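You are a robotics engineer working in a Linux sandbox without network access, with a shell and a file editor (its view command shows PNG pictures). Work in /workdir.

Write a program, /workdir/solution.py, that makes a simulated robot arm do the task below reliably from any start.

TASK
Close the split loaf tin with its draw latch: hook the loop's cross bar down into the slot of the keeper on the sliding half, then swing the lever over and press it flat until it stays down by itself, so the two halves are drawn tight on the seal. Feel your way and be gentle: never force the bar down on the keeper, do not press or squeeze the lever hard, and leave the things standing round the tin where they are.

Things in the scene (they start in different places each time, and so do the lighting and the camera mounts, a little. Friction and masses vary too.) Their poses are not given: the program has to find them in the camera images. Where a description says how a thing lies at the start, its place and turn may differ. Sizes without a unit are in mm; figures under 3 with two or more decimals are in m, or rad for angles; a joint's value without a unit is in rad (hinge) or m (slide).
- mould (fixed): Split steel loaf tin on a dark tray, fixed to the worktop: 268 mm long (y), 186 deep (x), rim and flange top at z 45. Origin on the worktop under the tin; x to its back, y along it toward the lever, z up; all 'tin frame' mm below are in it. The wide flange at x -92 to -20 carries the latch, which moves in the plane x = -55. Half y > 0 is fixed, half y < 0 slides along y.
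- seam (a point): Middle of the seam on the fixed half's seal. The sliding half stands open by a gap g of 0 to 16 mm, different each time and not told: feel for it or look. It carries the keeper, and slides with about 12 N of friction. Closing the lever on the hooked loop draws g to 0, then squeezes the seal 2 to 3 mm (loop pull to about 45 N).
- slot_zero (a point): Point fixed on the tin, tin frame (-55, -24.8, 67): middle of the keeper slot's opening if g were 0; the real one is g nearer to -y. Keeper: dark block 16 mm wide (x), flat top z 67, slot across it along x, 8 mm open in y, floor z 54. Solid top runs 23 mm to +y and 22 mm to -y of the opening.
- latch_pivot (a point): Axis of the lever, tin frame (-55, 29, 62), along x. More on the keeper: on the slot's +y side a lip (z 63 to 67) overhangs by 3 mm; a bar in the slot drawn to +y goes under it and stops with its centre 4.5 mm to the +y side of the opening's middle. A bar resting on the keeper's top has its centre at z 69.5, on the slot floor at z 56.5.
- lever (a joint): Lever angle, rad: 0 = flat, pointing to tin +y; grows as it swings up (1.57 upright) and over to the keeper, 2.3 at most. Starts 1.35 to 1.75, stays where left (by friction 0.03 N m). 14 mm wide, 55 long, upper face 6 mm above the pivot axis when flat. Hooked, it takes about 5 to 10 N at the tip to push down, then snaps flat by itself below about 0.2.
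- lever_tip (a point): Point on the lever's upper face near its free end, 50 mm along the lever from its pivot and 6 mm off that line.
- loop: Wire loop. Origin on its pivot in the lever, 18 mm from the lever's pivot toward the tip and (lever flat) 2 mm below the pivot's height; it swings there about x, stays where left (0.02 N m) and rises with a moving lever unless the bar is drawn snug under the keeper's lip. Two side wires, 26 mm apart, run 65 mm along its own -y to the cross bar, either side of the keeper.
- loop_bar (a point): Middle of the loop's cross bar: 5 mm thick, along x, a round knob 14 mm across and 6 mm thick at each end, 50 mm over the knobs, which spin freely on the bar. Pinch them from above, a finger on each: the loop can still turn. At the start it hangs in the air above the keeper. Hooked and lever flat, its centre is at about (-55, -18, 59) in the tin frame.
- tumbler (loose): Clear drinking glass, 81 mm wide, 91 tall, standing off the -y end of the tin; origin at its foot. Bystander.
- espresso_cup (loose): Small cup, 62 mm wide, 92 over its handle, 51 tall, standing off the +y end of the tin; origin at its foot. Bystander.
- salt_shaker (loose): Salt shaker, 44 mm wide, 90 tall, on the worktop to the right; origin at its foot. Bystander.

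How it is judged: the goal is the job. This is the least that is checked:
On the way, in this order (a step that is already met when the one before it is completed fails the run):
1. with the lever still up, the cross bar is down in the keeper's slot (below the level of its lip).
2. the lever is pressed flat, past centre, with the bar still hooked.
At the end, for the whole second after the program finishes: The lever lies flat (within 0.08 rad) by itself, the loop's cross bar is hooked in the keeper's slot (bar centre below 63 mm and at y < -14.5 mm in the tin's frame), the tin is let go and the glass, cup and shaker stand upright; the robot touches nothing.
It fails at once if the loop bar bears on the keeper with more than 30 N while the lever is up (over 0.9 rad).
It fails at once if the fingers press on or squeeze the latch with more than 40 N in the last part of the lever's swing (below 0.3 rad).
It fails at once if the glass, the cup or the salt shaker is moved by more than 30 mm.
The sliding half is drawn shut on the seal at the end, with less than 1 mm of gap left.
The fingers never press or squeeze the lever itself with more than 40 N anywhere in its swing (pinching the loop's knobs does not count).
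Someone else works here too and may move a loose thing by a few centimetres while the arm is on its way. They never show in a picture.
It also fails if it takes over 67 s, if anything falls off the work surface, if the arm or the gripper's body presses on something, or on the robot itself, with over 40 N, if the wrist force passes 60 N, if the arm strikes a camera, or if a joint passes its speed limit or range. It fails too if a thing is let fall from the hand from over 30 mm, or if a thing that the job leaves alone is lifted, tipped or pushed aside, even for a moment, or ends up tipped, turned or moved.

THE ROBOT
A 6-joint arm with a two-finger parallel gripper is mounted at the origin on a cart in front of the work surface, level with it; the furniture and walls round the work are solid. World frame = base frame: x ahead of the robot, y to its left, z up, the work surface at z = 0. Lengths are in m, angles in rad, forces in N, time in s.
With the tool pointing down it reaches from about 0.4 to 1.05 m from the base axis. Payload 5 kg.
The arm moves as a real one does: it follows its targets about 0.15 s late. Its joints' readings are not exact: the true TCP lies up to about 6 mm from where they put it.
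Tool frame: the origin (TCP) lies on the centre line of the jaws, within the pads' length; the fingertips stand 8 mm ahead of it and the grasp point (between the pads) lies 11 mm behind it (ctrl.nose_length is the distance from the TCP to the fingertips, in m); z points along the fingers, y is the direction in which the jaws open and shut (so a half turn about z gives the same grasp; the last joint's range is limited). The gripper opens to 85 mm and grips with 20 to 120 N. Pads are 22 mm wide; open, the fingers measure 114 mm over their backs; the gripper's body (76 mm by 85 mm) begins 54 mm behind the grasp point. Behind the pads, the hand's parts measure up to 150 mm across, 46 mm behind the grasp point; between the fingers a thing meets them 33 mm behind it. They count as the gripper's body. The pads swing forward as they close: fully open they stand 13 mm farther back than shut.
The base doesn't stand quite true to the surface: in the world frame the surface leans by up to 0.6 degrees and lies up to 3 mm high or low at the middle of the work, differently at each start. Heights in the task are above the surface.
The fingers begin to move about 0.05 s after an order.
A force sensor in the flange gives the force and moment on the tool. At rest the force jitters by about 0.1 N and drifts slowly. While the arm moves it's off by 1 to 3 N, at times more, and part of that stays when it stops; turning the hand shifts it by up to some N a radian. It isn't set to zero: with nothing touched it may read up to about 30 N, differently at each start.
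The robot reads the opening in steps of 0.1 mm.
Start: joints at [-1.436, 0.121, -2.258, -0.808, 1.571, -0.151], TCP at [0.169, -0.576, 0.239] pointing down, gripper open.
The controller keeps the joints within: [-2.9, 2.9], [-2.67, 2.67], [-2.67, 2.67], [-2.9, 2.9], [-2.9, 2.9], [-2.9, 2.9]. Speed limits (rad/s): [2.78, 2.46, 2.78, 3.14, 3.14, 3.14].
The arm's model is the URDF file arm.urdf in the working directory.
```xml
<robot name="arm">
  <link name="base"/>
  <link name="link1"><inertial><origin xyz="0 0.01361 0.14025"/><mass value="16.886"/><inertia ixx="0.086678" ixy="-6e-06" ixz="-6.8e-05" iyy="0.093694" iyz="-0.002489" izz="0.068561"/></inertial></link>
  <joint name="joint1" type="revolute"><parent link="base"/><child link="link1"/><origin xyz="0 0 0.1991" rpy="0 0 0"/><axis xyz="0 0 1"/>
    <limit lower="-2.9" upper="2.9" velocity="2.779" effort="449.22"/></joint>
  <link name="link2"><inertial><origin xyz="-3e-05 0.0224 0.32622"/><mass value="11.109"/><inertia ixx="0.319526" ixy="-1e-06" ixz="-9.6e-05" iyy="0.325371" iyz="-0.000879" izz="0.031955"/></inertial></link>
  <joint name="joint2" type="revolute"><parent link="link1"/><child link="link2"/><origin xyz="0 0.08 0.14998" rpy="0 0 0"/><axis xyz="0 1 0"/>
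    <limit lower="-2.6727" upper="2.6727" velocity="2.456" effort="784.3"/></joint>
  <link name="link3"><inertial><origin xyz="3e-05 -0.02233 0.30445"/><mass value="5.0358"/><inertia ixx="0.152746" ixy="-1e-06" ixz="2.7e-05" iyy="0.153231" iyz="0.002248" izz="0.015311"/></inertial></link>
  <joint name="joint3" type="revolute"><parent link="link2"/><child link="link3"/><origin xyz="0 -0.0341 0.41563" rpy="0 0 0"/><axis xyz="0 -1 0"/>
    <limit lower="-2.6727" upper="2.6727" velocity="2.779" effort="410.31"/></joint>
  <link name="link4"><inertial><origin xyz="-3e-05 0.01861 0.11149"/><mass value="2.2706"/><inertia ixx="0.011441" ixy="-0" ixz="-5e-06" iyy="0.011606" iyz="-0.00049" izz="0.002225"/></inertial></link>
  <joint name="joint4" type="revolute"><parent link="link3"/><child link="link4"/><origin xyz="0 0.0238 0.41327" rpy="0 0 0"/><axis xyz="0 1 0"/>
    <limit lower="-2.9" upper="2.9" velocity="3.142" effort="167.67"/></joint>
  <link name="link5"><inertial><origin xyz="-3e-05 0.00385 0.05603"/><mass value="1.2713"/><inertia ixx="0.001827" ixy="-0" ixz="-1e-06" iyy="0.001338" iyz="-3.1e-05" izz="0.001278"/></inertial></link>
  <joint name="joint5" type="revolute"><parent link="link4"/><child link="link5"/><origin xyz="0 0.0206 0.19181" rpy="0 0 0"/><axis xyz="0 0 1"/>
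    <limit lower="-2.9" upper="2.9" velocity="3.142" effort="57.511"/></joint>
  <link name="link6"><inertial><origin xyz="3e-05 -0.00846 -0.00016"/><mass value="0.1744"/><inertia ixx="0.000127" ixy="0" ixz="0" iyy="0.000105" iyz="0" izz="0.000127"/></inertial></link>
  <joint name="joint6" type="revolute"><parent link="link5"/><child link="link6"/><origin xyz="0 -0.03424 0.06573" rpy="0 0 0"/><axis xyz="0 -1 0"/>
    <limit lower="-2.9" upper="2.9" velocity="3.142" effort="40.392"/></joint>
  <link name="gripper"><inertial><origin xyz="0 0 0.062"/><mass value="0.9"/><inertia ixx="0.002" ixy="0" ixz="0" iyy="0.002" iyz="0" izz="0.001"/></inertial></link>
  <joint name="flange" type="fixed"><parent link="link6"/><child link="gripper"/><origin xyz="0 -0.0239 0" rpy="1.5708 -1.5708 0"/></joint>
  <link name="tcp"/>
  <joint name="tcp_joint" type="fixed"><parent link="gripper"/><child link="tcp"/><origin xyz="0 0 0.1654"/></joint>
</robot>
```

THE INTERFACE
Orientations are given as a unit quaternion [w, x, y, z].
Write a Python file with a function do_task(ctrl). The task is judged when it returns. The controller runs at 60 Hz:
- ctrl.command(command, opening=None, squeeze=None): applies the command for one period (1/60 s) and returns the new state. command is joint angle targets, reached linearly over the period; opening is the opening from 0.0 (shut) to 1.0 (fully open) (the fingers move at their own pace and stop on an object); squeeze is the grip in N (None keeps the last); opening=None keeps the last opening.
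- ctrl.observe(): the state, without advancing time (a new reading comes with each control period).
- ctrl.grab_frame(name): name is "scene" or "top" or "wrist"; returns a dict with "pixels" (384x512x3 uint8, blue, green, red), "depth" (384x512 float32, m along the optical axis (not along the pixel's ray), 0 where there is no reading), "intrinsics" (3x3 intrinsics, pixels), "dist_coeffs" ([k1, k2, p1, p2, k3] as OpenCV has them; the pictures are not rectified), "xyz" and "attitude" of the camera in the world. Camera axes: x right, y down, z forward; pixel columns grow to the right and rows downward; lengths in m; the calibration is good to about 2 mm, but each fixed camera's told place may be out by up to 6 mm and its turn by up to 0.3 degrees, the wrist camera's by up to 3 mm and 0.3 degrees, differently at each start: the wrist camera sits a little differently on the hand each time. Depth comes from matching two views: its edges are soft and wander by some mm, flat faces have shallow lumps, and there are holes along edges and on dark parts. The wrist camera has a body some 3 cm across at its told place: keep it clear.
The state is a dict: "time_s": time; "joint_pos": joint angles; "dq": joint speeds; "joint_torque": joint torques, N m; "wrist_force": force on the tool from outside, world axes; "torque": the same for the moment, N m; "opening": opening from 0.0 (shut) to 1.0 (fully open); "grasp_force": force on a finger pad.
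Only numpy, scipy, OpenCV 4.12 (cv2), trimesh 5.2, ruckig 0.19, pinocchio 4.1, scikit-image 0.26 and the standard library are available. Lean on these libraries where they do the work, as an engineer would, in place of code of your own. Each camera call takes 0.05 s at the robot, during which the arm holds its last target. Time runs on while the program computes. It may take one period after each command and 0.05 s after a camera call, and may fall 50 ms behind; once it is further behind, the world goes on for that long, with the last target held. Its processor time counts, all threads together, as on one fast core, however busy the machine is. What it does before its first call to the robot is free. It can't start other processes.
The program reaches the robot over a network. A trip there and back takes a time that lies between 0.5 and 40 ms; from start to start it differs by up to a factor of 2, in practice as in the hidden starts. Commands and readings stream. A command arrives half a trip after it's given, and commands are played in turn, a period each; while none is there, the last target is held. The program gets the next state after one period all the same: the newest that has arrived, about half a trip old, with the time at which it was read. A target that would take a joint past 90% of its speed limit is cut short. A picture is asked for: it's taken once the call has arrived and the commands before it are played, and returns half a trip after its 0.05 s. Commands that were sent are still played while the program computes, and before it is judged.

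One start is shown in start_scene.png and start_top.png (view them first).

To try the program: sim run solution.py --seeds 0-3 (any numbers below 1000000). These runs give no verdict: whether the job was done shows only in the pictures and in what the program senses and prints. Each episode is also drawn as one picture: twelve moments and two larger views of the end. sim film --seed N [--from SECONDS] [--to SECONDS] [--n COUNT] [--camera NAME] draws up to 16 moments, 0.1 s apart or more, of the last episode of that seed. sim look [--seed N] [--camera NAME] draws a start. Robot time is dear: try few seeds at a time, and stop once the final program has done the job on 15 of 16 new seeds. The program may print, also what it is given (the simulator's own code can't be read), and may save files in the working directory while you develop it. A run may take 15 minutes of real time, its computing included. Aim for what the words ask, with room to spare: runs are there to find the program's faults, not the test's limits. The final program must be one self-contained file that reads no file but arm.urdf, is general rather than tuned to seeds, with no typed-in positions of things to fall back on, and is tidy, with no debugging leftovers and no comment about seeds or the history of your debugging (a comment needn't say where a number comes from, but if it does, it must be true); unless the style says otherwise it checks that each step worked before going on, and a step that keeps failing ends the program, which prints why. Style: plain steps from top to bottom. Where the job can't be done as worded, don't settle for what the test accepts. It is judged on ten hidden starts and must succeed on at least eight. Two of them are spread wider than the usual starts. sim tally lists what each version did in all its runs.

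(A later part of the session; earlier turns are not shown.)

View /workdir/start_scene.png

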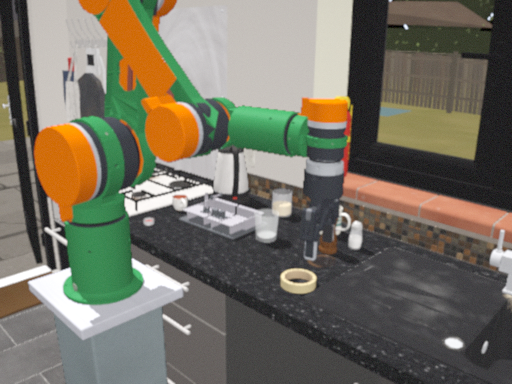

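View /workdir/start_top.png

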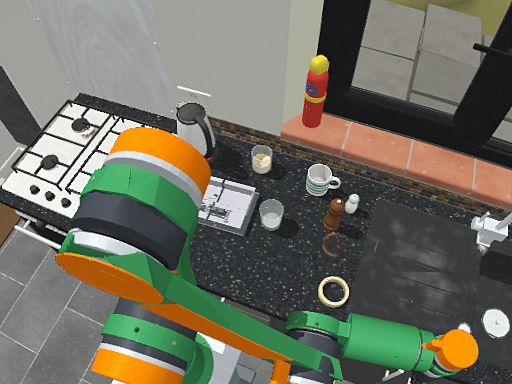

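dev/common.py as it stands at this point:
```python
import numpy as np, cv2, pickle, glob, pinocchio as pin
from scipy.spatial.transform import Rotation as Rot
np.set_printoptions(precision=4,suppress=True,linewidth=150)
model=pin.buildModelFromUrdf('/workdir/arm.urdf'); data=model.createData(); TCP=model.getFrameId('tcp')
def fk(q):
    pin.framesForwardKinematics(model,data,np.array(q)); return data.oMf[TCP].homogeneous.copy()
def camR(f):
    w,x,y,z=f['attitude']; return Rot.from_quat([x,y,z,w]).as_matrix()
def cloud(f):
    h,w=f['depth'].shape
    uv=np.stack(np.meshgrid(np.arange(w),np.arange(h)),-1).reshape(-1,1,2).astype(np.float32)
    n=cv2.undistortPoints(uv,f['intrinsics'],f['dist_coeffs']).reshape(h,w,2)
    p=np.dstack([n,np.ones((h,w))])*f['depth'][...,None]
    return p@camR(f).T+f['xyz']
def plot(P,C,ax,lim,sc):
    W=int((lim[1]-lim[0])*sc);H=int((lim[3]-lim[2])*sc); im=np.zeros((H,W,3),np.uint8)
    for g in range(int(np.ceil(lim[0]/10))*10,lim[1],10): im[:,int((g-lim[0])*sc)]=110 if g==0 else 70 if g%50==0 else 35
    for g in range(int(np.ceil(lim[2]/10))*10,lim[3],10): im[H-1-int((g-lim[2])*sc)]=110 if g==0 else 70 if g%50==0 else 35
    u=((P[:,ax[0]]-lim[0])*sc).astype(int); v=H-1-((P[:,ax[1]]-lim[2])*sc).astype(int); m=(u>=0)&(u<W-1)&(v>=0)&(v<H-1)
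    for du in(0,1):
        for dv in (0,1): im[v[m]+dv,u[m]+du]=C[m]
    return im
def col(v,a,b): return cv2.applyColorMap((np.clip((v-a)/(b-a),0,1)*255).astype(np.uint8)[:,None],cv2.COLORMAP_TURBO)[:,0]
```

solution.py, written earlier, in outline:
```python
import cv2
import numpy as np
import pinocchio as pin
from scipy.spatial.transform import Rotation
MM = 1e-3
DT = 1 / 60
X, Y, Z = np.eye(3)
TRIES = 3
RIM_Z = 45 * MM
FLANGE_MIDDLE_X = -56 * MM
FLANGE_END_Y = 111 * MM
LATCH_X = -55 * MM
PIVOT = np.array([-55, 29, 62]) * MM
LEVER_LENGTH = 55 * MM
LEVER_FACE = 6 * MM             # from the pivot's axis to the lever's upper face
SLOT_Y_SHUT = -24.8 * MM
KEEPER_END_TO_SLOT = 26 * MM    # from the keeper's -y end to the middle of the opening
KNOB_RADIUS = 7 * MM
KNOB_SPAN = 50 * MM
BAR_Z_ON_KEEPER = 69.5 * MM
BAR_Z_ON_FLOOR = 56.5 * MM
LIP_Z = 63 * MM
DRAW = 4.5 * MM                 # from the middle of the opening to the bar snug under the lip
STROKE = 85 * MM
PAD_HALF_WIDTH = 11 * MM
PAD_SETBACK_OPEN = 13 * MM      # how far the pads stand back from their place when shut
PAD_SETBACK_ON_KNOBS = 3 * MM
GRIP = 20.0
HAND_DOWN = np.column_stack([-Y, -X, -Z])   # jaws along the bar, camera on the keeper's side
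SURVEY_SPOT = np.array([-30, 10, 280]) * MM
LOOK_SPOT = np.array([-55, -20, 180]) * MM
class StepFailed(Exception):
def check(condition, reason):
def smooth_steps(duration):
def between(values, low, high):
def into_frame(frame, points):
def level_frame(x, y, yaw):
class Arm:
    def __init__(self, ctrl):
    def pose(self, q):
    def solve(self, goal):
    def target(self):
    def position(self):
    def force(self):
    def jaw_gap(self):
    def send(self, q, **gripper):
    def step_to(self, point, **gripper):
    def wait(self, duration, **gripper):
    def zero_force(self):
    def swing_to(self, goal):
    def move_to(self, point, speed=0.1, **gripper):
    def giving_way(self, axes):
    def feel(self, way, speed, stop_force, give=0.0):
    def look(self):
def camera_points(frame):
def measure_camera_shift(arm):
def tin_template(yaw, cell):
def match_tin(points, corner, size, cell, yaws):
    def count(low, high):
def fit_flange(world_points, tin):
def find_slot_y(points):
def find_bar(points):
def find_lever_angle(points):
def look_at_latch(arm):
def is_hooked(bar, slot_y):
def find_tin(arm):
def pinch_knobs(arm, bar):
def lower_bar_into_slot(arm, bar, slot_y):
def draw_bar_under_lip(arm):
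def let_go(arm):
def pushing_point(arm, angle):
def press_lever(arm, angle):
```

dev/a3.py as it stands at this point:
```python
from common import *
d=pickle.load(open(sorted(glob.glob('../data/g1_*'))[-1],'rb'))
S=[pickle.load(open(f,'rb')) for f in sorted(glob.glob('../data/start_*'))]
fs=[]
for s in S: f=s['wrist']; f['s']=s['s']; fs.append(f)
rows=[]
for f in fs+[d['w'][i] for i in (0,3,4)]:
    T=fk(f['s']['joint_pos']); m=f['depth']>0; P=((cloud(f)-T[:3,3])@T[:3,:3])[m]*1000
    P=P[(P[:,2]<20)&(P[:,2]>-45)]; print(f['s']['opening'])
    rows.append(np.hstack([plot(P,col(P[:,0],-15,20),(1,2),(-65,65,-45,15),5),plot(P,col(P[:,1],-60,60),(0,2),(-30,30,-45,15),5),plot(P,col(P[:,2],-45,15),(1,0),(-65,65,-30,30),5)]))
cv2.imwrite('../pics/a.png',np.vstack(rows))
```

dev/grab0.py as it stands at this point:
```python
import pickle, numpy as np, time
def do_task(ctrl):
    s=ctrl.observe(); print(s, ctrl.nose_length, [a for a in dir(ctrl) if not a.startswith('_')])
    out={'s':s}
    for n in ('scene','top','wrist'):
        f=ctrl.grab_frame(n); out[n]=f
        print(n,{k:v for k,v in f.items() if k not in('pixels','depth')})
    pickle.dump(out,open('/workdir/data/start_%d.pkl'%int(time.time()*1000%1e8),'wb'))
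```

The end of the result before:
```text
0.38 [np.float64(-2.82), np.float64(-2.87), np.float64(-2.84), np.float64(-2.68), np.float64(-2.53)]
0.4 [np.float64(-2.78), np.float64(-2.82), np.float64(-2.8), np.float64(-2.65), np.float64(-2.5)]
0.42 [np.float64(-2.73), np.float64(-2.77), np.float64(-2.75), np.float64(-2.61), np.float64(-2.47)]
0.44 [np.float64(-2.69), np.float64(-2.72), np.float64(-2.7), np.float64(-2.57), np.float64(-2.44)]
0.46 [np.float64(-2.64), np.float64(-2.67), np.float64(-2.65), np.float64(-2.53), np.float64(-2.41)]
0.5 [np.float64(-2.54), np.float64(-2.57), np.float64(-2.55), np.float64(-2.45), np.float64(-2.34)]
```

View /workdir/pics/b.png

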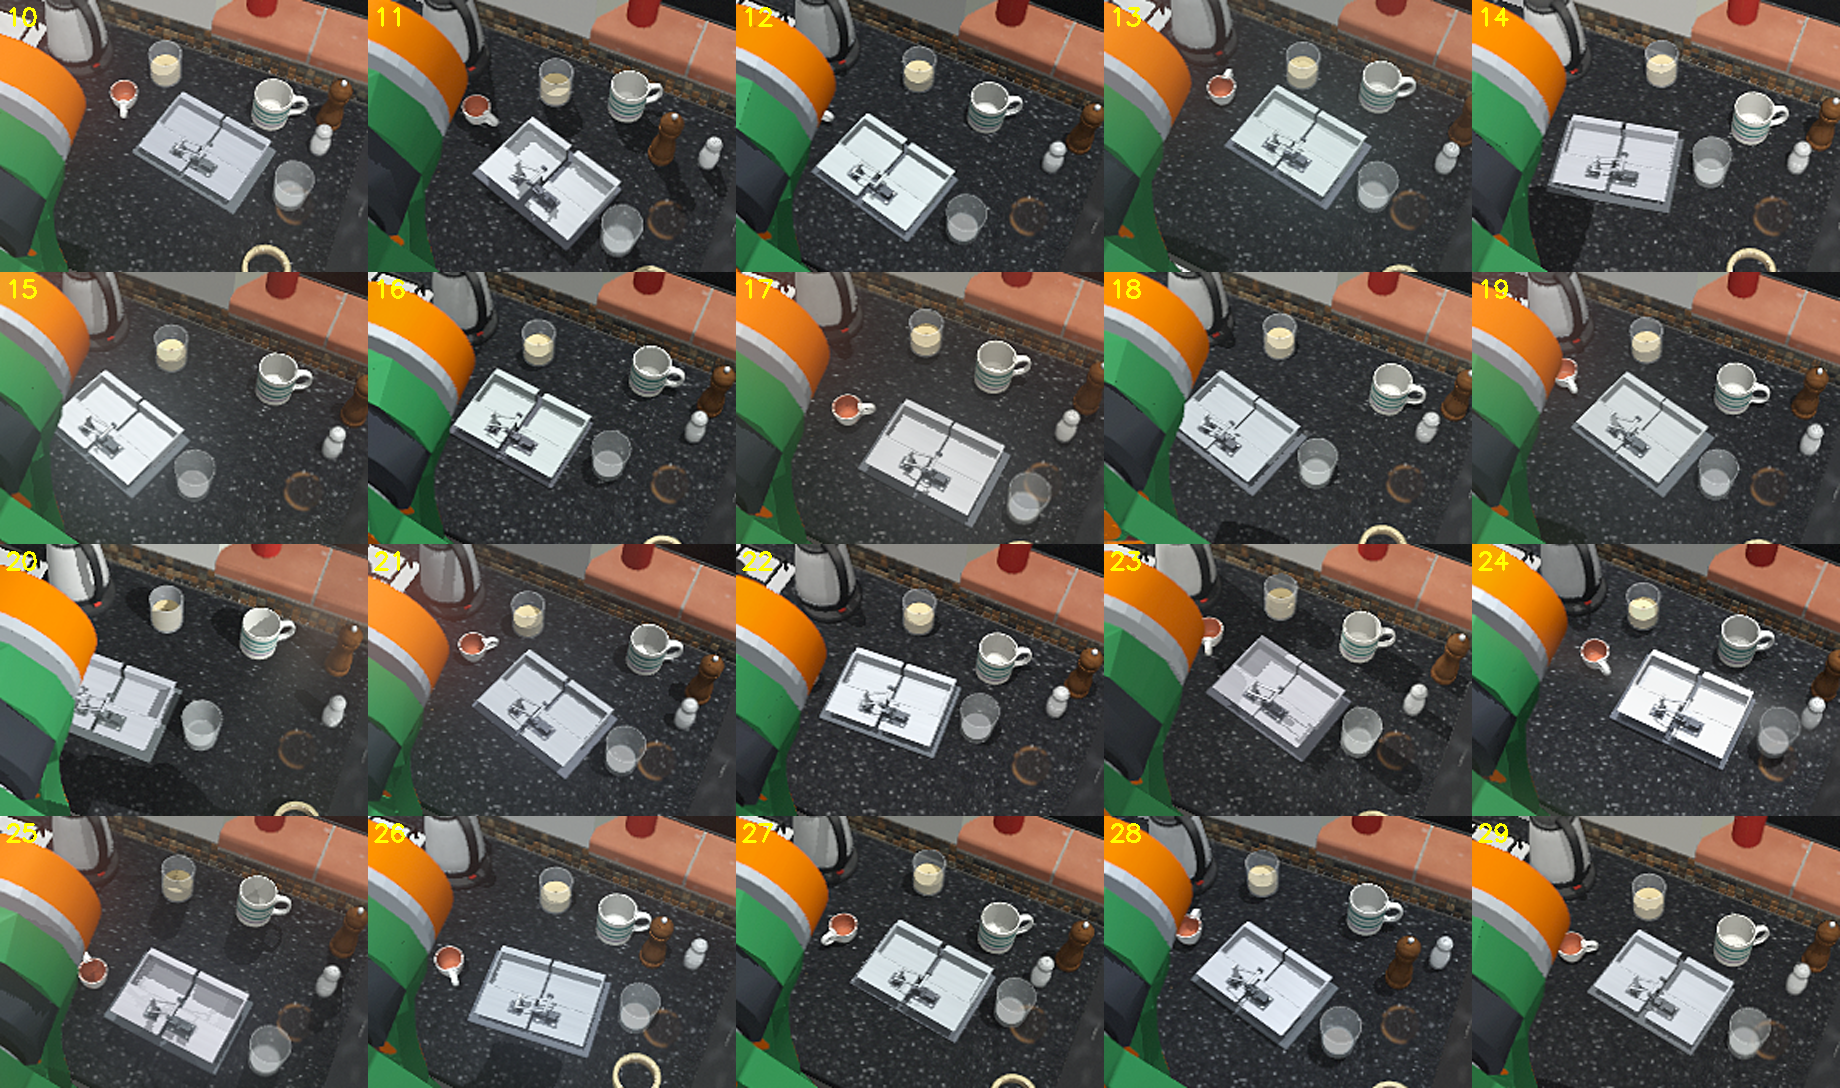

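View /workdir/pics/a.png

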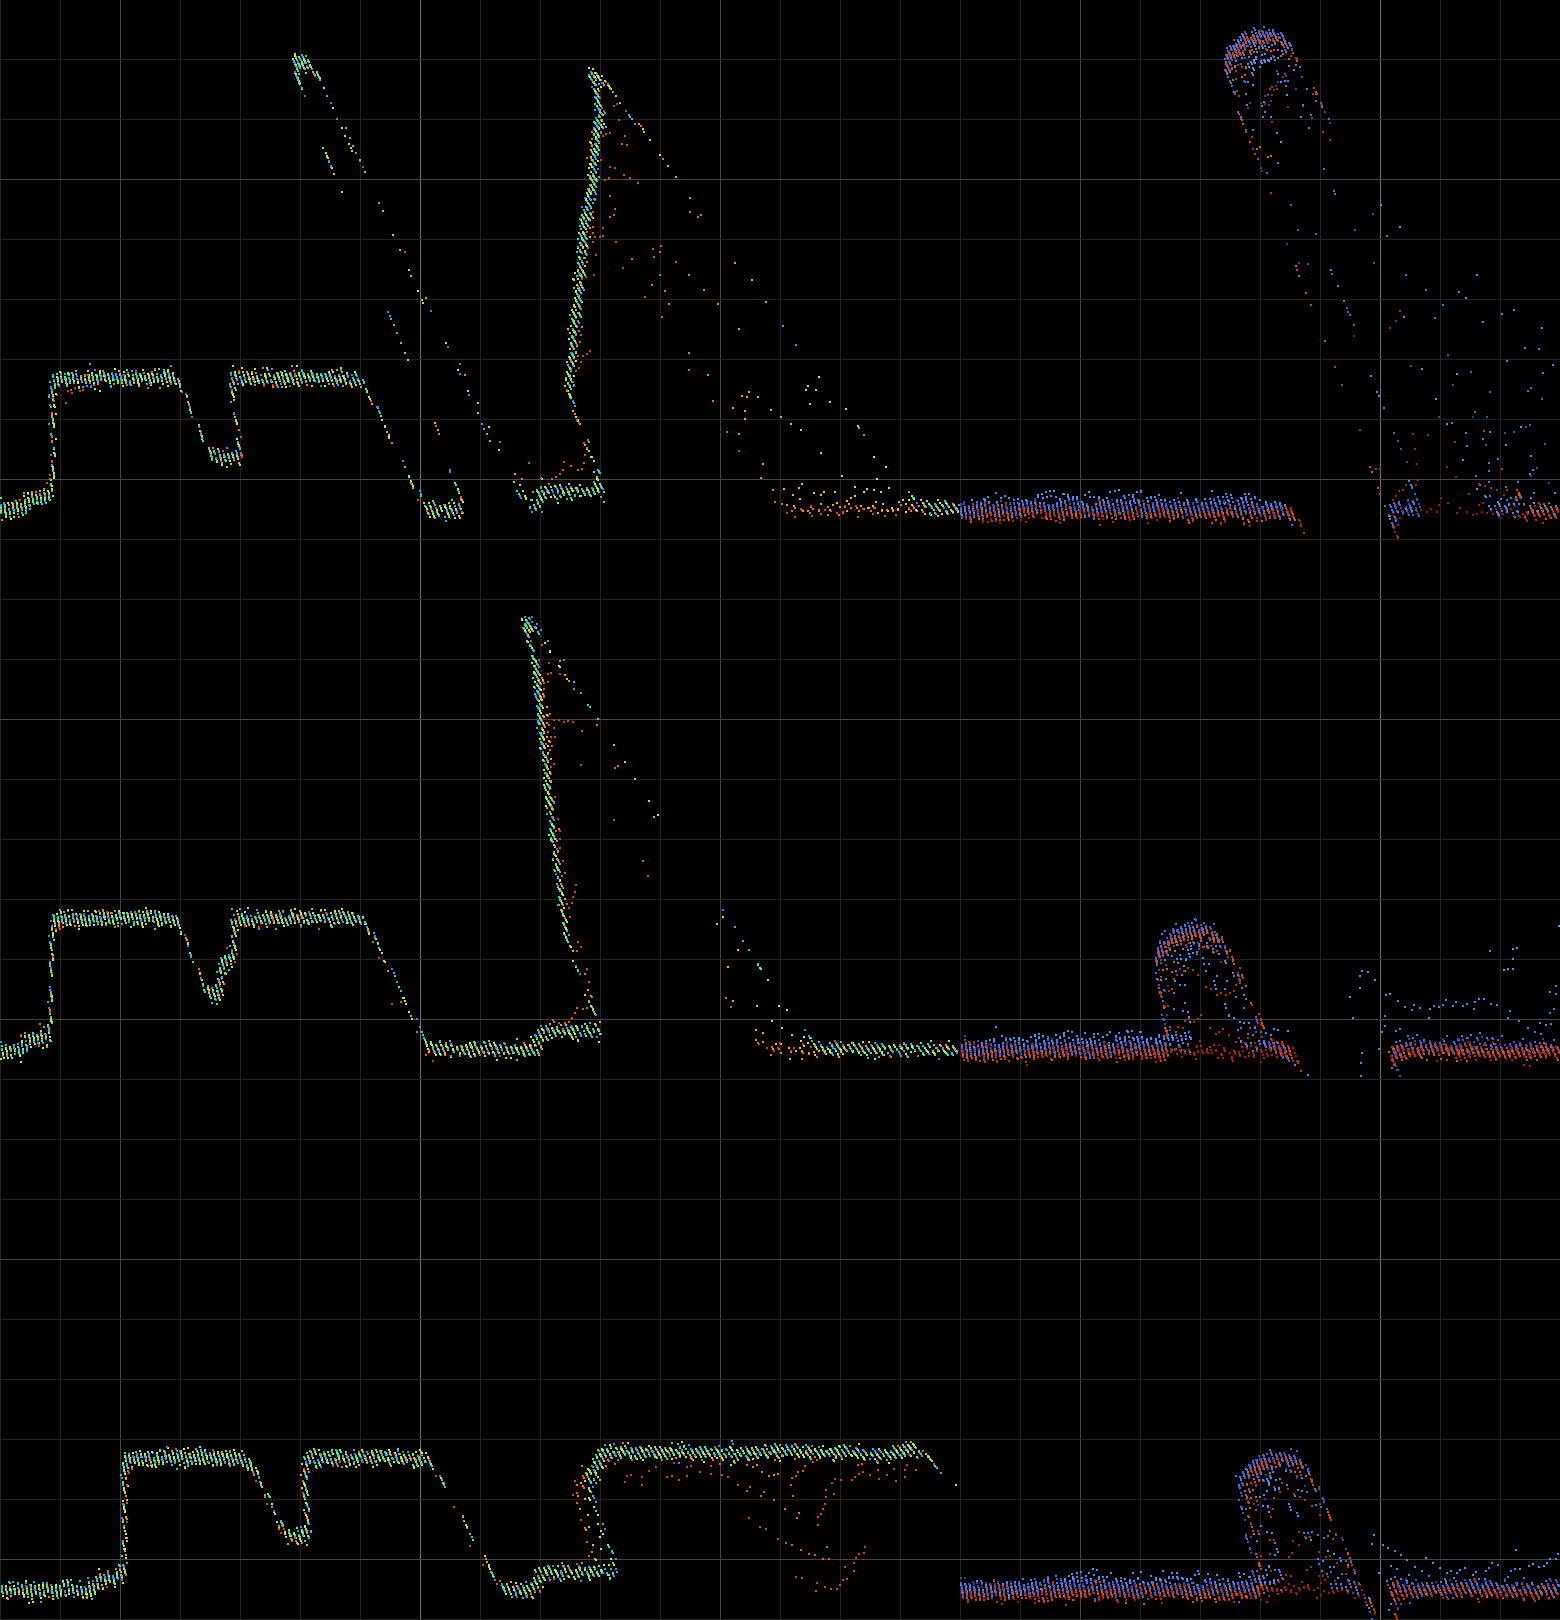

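```bash
cd /workdir; sed -i '/print/d' dev/grab0.py; sed -i 's/    out={/    s=ctrl.observe(); out={/; s/int(time.time()\*1000%1e8)/int(time.time()*1000)/' dev/grab0.py; for s in 11 15 17 18 20 25 26 29 14 12; do sim run dev/grab0.py --seeds $s | head -1; done; cat > dev/t3.py <<'E'
from common import *
import sys,os,time; sys.path.insert(0,'/workdir'); os.chdir('..'); import solution as S
for fn in sorted(glob.glob('data/start_*')):
    d=pickle.load(open(fn,'rb'))
    P=np.vstack([S.camera_points(d[n]) for n in('top','scene')])
    tin,sc=S.match_tin(P,np.array([0.15,-0.9]),(1.0,1.8),0.006,np.radians(np.arange(-60,61,4)))
    L=tin.act(np.array([-.055,-.02,0]))
    p=S.into_frame(tin,P); Q=P[(abs(p[:,0])>.1)|(abs(p[:,1])>.14)]
    t2,sc2=S.match_tin(Q,np.array([0.15,-0.9]),(1.0,1.8),0.006,np.radians(np.arange(-60,61,4)))
    Pt=S.camera_points(d['top']); p=S.into_frame(tin,Pt); Q=np.vstack([Pt[p[:,1]<-0.02],S.camera_points(d['scene'])])
    t3,sc3=S.match_tin(Q,np.array([0.15,-0.9]),(1.0,1.8),0.006,np.radians(np.arange(-60,61,4)))
    class C:
        def observe(s): return d['s']
        def grab_frame(s,n): return d[n]
    print('%.2f'%sc,tin.translation[:2],'yaw %.2f r %.3f'%(pin.rpy.matrixToRpy(tin.rotation)[2],np.hypot(*L[:2])),'false %.2f'%sc2,'half %.2f'%sc3,(t3.translation-tin.translation)[:2],S.measure_camera_shift(S.Arm(C()))*1e3)
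E
cd dev; python t3.py
```

```text
seed 11: ran (1.47 s)
seed 15: ran (1.47 s)
seed 17: ran (1.47 s)
seed 18: ran (1.47 s)
seed 20: ran (1.46 s)
seed 25: ran (1.47 s)
seed 26: ran (1.47 s)
seed 29: ran (1.47 s)
seed 14: ran (1.47 s)
seed 12: ran (1.47 s)
0.75 [ 0.531 -0.051] yaw -0.28 r 0.476 false 0.31 half 0.55 [ 0.    -0.012] [ 2.7864 -1.5963  0.    ]
0.77 [0.513 0.105] yaw -0.28 r 0.466 false 0.32 half 0.51 [ 0.006 -0.006] [0.0502 1.7268 0.    ]
0.81 [ 0.501 -0.087] yaw -0.07 r 0.457 false 0.29 half 0.50 [ 0.    -0.006] [-1.4608 -0.2651  0.    ]
0.75 [0.519 0.081] yaw -0.28 r 0.467 false 0.30 half 0.51 [ 0.    -0.006] [ 2.0844 -1.5182  0.    ]
0.62 [0.501 0.087] yaw 0.00 r 0.451 false 0.29 half 0.48 [0. 0.] [-0.0591 -0.7461  0.    ]
0.81 [ 0.483 -0.075] yaw -0.07 r 0.436 false 0.31 half 0.52 [ 0.    -0.006] [1.5168 1.166  0.    ]
0.75 [ 0.495 -0.045] yaw 0.14 r 0.449 false 0.30 half 0.45 [ 0.006 -0.012] [2.2467 0.2948 0.    ]
0.75 [ 0.561 -0.069] yaw -0.14 r 0.510 false 0.29 half 0.46 [0.006 0.   ] [ 1.7107 -1.0072  0.    ]
0.70 [0.537 0.051] yaw 0.21 r 0.488 false 0.28 half 0.41 [ 0.006 -0.006] [ 1.4807 -1.2602  0.    ]
0.78 [0.507 0.003] yaw -0.21 r 0.449 false 0.32 half 0.52 [ 0.    -0.006] [-0.9252 -0.5263  0.    ]
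0.66 [0.567 0.081] yaw 0.28 r 0.522 false 0.33 half 0.41 [ 0.    -0.006] [1.5473 1.0678 0.    ]
0.82 [ 0.549 -0.123] yaw -0.28 r 0.507 false 0.31 half 0.54 [-0.006 -0.006] [ 1.9122 -1.9694  0.    ]
```

```bash
cd /workdir/dev; cat > t4.py <<'E'
from common import *
import sys,os,time; sys.path.insert(0,'/workdir'); os.chdir('..'); import solution as S
class C:
    def observe(s): return dict(joint_pos=np.array([0,0.1,-2.3,-0.8,1.57,1.2]))
a=S.Arm(C()); a.model.upperPositionLimit=np.ones(6)*9
def worst(r,psi,al,be,zs=(.056,.09,.125)):
    R=Rot.from_euler('z',psi).as_matrix()@Rot.from_euler('y',al,degrees=True).as_matrix()@Rot.from_euler('x',be,degrees=True).as_matrix()@S.HAND_DOWN
    return min(a.solve(pin.SE3(R,np.array([r,0,z])))[2] for z in zs)
bes=(-50,-40,-30,-20,-10,0,10,20,30,40,50)
print('beta>0 leans toward -y',bes)
for al in (0,3):
  for r in (.41,.43,.45):
    for psi in (-.5,-.25,0,.25,.5):
        print(al,r,'%5.2f'%psi,' '.join('%5.2f%s'%(w,'*' if w>-2.655 else ' ') for w in (worst(r,psi,al,b) for b in bes)))
print('flipped')
a.q=np.array([0,0.9,-1.2,2.5,-1.57,-1.5])
for r in (.40,.44,.48):
    for z in (.056,.12,.18,.28):
        q=a.solve(pin.SE3(S.HAND_DOWN,np.array([r,0,z]))); pin.forwardKinematics(a.model,a.data,q); print(r,z,q,a.data.oMi[3].translation,a.data.oMi[4].translation)
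E
python t4.py; cd ..; sim film --seed 1 --from 14 --to 17 --n 2 --camera top;  sim film --seed 1 --from 14 --to 17 --n 2 --camera scene
```

```text
beta>0 leans toward -y (-50, -40, -30, -20, -10, 0, 10, 20, 30, 40, 50)
0 0.41 -0.50 -2.41* -2.52* -2.61* -2.68  -2.74  -2.80  -2.84  -2.87  -2.89  -2.90  -2.90 
0 0.41 -0.25 -2.55* -2.63* -2.68  -2.73  -2.77  -2.80  -2.82  -2.83  -2.82  -2.80  -2.75 
0 0.41  0.00 -2.69  -2.73  -2.75  -2.78  -2.79  -2.80  -2.79  -2.77  -2.74  -2.68  -2.60*
0 0.41  0.25 -2.74  -2.77  -2.79  -2.81  -2.81  -2.80  -2.76  -2.72  -2.65* -2.57* -2.46*
0 0.41  0.50 -2.65* -2.73  -2.79  -2.82  -2.83  -2.80  -2.74  -2.67  -2.58* -2.47* -2.34*
0 0.43 -0.50 -2.36* -2.47* -2.56* -2.63* -2.69  -2.75  -2.79  -2.82  -2.84  -2.85  -2.85 
0 0.43 -0.25 -2.50* -2.58* -2.64* -2.68  -2.72  -2.75  -2.77  -2.78  -2.77  -2.76  -2.71 
0 0.43  0.00 -2.64* -2.68  -2.71  -2.73  -2.74  -2.75  -2.74  -2.72  -2.69  -2.64* -2.56*
0 0.43  0.25 -2.69  -2.72  -2.75  -2.76  -2.76  -2.75  -2.71  -2.67  -2.61* -2.52* -2.42*
0 0.43  0.50 -2.61* -2.69  -2.75  -2.78  -2.78  -2.75  -2.69  -2.62* -2.53* -2.42* -2.29*
0 0.45 -0.50 -2.31* -2.42* -2.51* -2.58* -2.64* -2.70  -2.74  -2.77  -2.79  -2.80  -2.80 
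0 0.45 -0.25 -2.46* -2.53* -2.59* -2.63* -2.67  -2.70  -2.72  -2.73  -2.73  -2.71  -2.67 
0 0.45  0.00 -2.60* -2.63* -2.66  -2.68  -2.69  -2.70  -2.69  -2.67  -2.64* -2.59* -2.52*
0 0.45  0.25 -2.65* -2.68  -2.70  -2.71  -2.71  -2.70  -2.66  -2.62* -2.56* -2.48* -2.37*
0 0.45  0.50 -2.58* -2.66  -2.71  -2.73  -2.73  -2.70  -2.64* -2.57* -2.48* -2.37* -2.24*
3 0.41 -0.50 -2.39* -2.50* -2.58* -2.66  -2.72  -2.77  -2.81  -2.85  -2.87  -2.88  -2.88 
3 0.41 -0.25 -2.53* -2.60* -2.66  -2.70  -2.74  -2.77  -2.78  -2.79  -2.79  -2.77  -2.73 
3 0.41  0.00 -2.67  -2.70  -2.73  -2.75  -2.76  -2.76  -2.76  -2.74  -2.71  -2.65* -2.57*
3 0.41  0.25 -2.74  -2.76  -2.78  -2.79  -2.79  -2.77  -2.73  -2.69  -2.62* -2.54* -2.44*
3 0.41  0.50 -2.67  -2.74  -2.79  -2.82  -2.81  -2.77  -2.71  -2.64* -2.55* -2.44* -2.32*
3 0.43 -0.50 -2.34* -2.45* -2.53* -2.61* -2.67  -2.72  -2.76  -2.80  -2.82  -2.83  -2.83 
3 0.43 -0.25 -2.48* -2.55* -2.61* -2.65* -2.69  -2.72  -2.74  -2.74  -2.74  -2.73  -2.69 
3 0.43  0.00 -2.62* -2.66  -2.68  -2.70  -2.71  -2.71  -2.71  -2.69  -2.66  -2.61* -2.53*
3 0.43  0.25 -2.70  -2.72  -2.74  -2.74  -2.74  -2.72  -2.68  -2.64* -2.58* -2.49* -2.39*
3 0.43  0.50 -2.63* -2.71  -2.75  -2.77  -2.76  -2.72  -2.66  -2.59* -2.50* -2.39* -2.27*
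3 0.45 -0.50 -2.29* -2.40* -2.48* -2.56* -2.62* -2.67  -2.71  -2.75  -2.77  -2.79  -2.79 
3 0.45 -0.25 -2.43* -2.50* -2.56* -2.60* -2.64* -2.67  -2.69  -2.70  -2.70  -2.68  -2.65*
3 0.45  0.00 -2.58* -2.61* -2.63* -2.65* -2.66  -2.66  -2.66  -2.64* -2.61* -2.56* -2.49*
3 0.45  0.25 -2.65* -2.67  -2.69  -2.69  -2.69  -2.67  -2.63* -2.59* -2.53* -2.45* -2.34*
3 0.45  0.50 -2.60* -2.67  -2.71  -2.72  -2.71  -2.67  -2.61* -2.54* -2.45* -2.34* -2.22*
flipped
0.4 0.056 [-0.2277  1.0125 -1.3352  2.3647 -1.5708 -1.7985] [ 0.3538 -0.0349  0.5693] [ 0.6462 -0.0782  0.2795]
0.4 0.12 [-0.2277  0.9068 -1.3496  2.456  -1.5708 -1.7985] [ 0.3292 -0.0292  0.6052] [ 0.6462 -0.0782  0.3435]
0.4 0.18 [-0.2277  0.8187 -1.3408  2.5529 -1.5708 -1.7985] [ 0.306  -0.0238  0.633 ] [ 0.6462 -0.0782  0.4035]
0.4 0.28 [-0.2277  0.6997 -1.2779  2.7348 -1.5708 -1.7985] [ 0.2711 -0.0157  0.667 ] [ 0.6462 -0.0782  0.5035]
0.44 0.056 [-0.2067  1.0897 -1.1673  2.4553 -1.5708 -1.7775] [ 0.37   -0.0307  0.5414] [ 0.6878 -0.073   0.2795]
0.44 0.12 [-0.2067  0.9895 -1.1825  2.5404 -1.5708 -1.7775] [ 0.3494 -0.0264  0.5773] [ 0.6878 -0.073   0.3435]
0.44 0.18 [-0.2067  0.9071 -1.1732  2.6321 -1.5708 -1.7775] [ 0.3299 -0.0223  0.6051] [ 0.6878 -0.073   0.4035]
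0.44 0.28 [-0.2067  0.7986 -1.1063  2.8075 -1.5708 -1.7775] [ 0.3008 -0.0162  0.6391] [ 0.6878 -0.073   0.5035]
0.48 0.056 [-0.1893  1.1798 -0.9753  2.5573 -1.5708 -1.7601] [ 0.386  -0.0272  0.5075] [ 0.7291 -0.0687  0.2795]
0.48 0.12 [-0.1893  1.0839 -0.9921  2.6364 -1.5708 -1.7601] [ 0.3694 -0.024   0.5436] [ 0.7291 -0.0687  0.3435]
0.48 0.18 [-0.1893  1.0068 -0.9819  2.7237 -1.5708 -1.7601] [ 0.3536 -0.021   0.5713] [ 0.7291 -0.0687  0.4035]
0.48 0.28 [-0.1893  0.91   -0.9068  2.8956 -1.5708 -1.7601] [ 0.3309 -0.0167  0.6042] [ 0.7291 -0.0687  0.5035]
picture: /workdir/pics/part_0_1.png
picture: /workdir/pics/part_1_1.png
```

View /workdir/pics/part_0_1.png

View /workdir/pics/part_1_1.png

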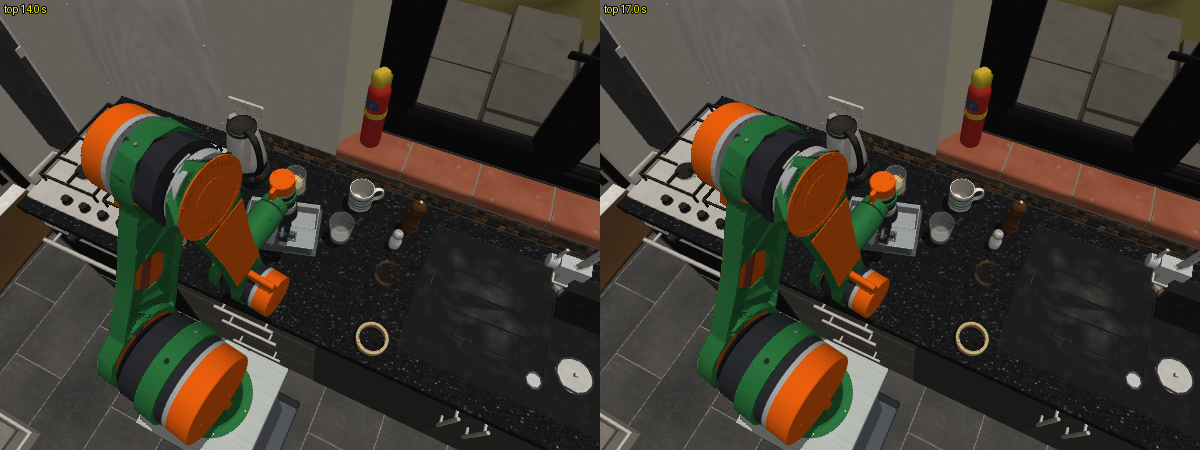

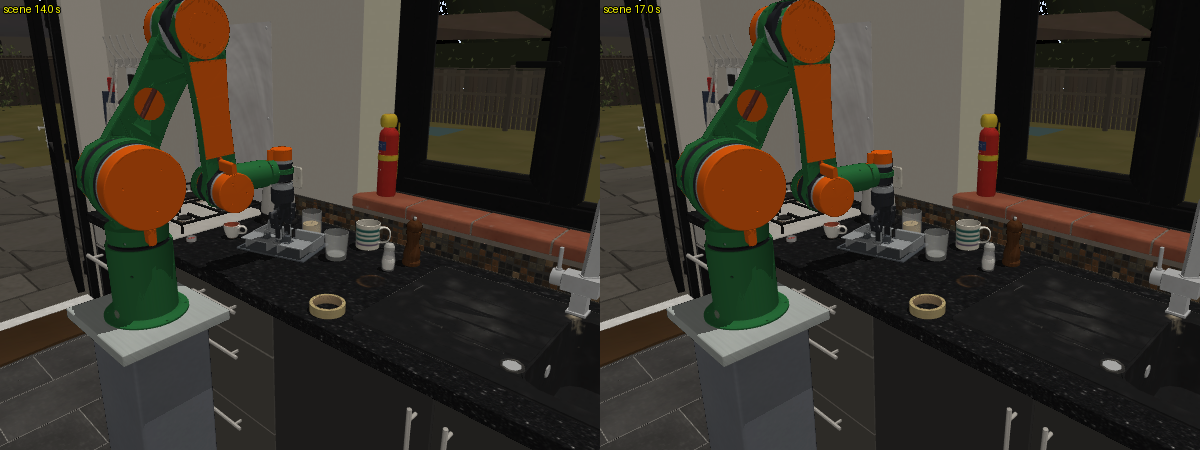

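```bash
cd /workdir/dev; cat > t5.py <<'E'
from common import *
import sys,os,time; sys.path.insert(0,'/workdir'); os.chdir('..'); import solution as S
rows=[]
fs=[]
for fn in sorted(glob.glob('data/start_*')):
    d=pickle.load(open(fn,'rb')); fs.append(dict(d['wrist'],s=d['s']))
d=pickle.load(open(sorted(glob.glob('data/run_*'))[-1],'rb'))
fs+=[f for f in d['frames'] if f['name']=='wrist']
for i,f in enumerate(fs):
    class C:
        def observe(s): return f['s']
        def grab_frame(s,n): return f
    a=S.Arm(C()); sh=S.measure_camera_shift(a); P=(S.into_frame(a.pose(a.q),S.camera_points(f))+sh)*1e3
    x,y,z=P.T; out=[]
    for sg in(-1,1):
        m=(abs(x-11)<1.2)&(abs(sg*y-45.7)<2)&(z>-25)&(z<5); out.append(np.percentile(z[m],97))
    m=(abs(x)<6)&(abs(y-42.5)<1.2)&(z>-25)&(z<5); out.append(np.percentile(z[m],97))
    print(sh*1e3,np.array(out))
    if i<3:
        Q=P[P[:,2]<0]; Q=Q[np.argsort(-Q[:,2])]
        rows.append(np.hstack([plot(Q,col(Q[:,2],-80,-30),(1,0),(-80,80,-20,40),6),plot(Q,col(Q[:,0],-10,30),(1,2),(-80,80,-75,-15),6)]))
cv2.imwrite('pics/a.png',np.vstack(rows))
E
python t5.py
```

View /workdir/pics/a.png

```text
[ 2.7864 -1.5963  0.    ] [-9.7143 -9.3741 -6.4186]
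[0.0502 1.7268 0.    ] [-10.6527 -11.1591  -7.6717]
[-1.4608 -0.2651  0.    ] [-12.1488 -11.2669  -8.9702]
[ 2.0844 -1.5182  0.    ] [-11.8323 -11.9466  -8.5251]
[-0.0591 -0.7461  0.    ] [-11.3617 -10.9538  -8.5053]
[1.5168 1.166  0.    ] [-10.6161  -9.0577  -6.4042]
[2.2467 0.2948 0.    ] [-11.5568 -11.5103  -8.3338]
[ 1.7107 -1.0072  0.    ] [-10.7643 -11.1934  -8.226 ]
[ 1.4807 -1.2602  0.    ] [-10.8326 -10.1893  -7.8923]
[-0.9252 -0.5263  0.    ] [-12.1661 -11.6724  -8.3597]
[1.5473 1.0678 0.    ] [-10.3107 -10.2013  -6.6193]
[ 1.9122 -1.9694  0.    ] [-10.9995 -10.3794  -7.2217]
[1.5428 1.0688 0.    ] [-10.7448 -10.3739  -6.7903]
[1.5266 1.109  0.    ] [-10.7437  -9.9264  -6.8718]
[1.4418 1.0238 0.    ] [-11.2555  -9.7667  -6.3591]
[1.5145 1.0454 0.    ] [-10.76    -9.8492  -6.7303]
[1.4923 1.0815 0.    ] [-10.6379  -9.1332  -6.5555]
[1.4967 1.0881 0.    ] [-10.2458  -8.4314  -6.6375]
```

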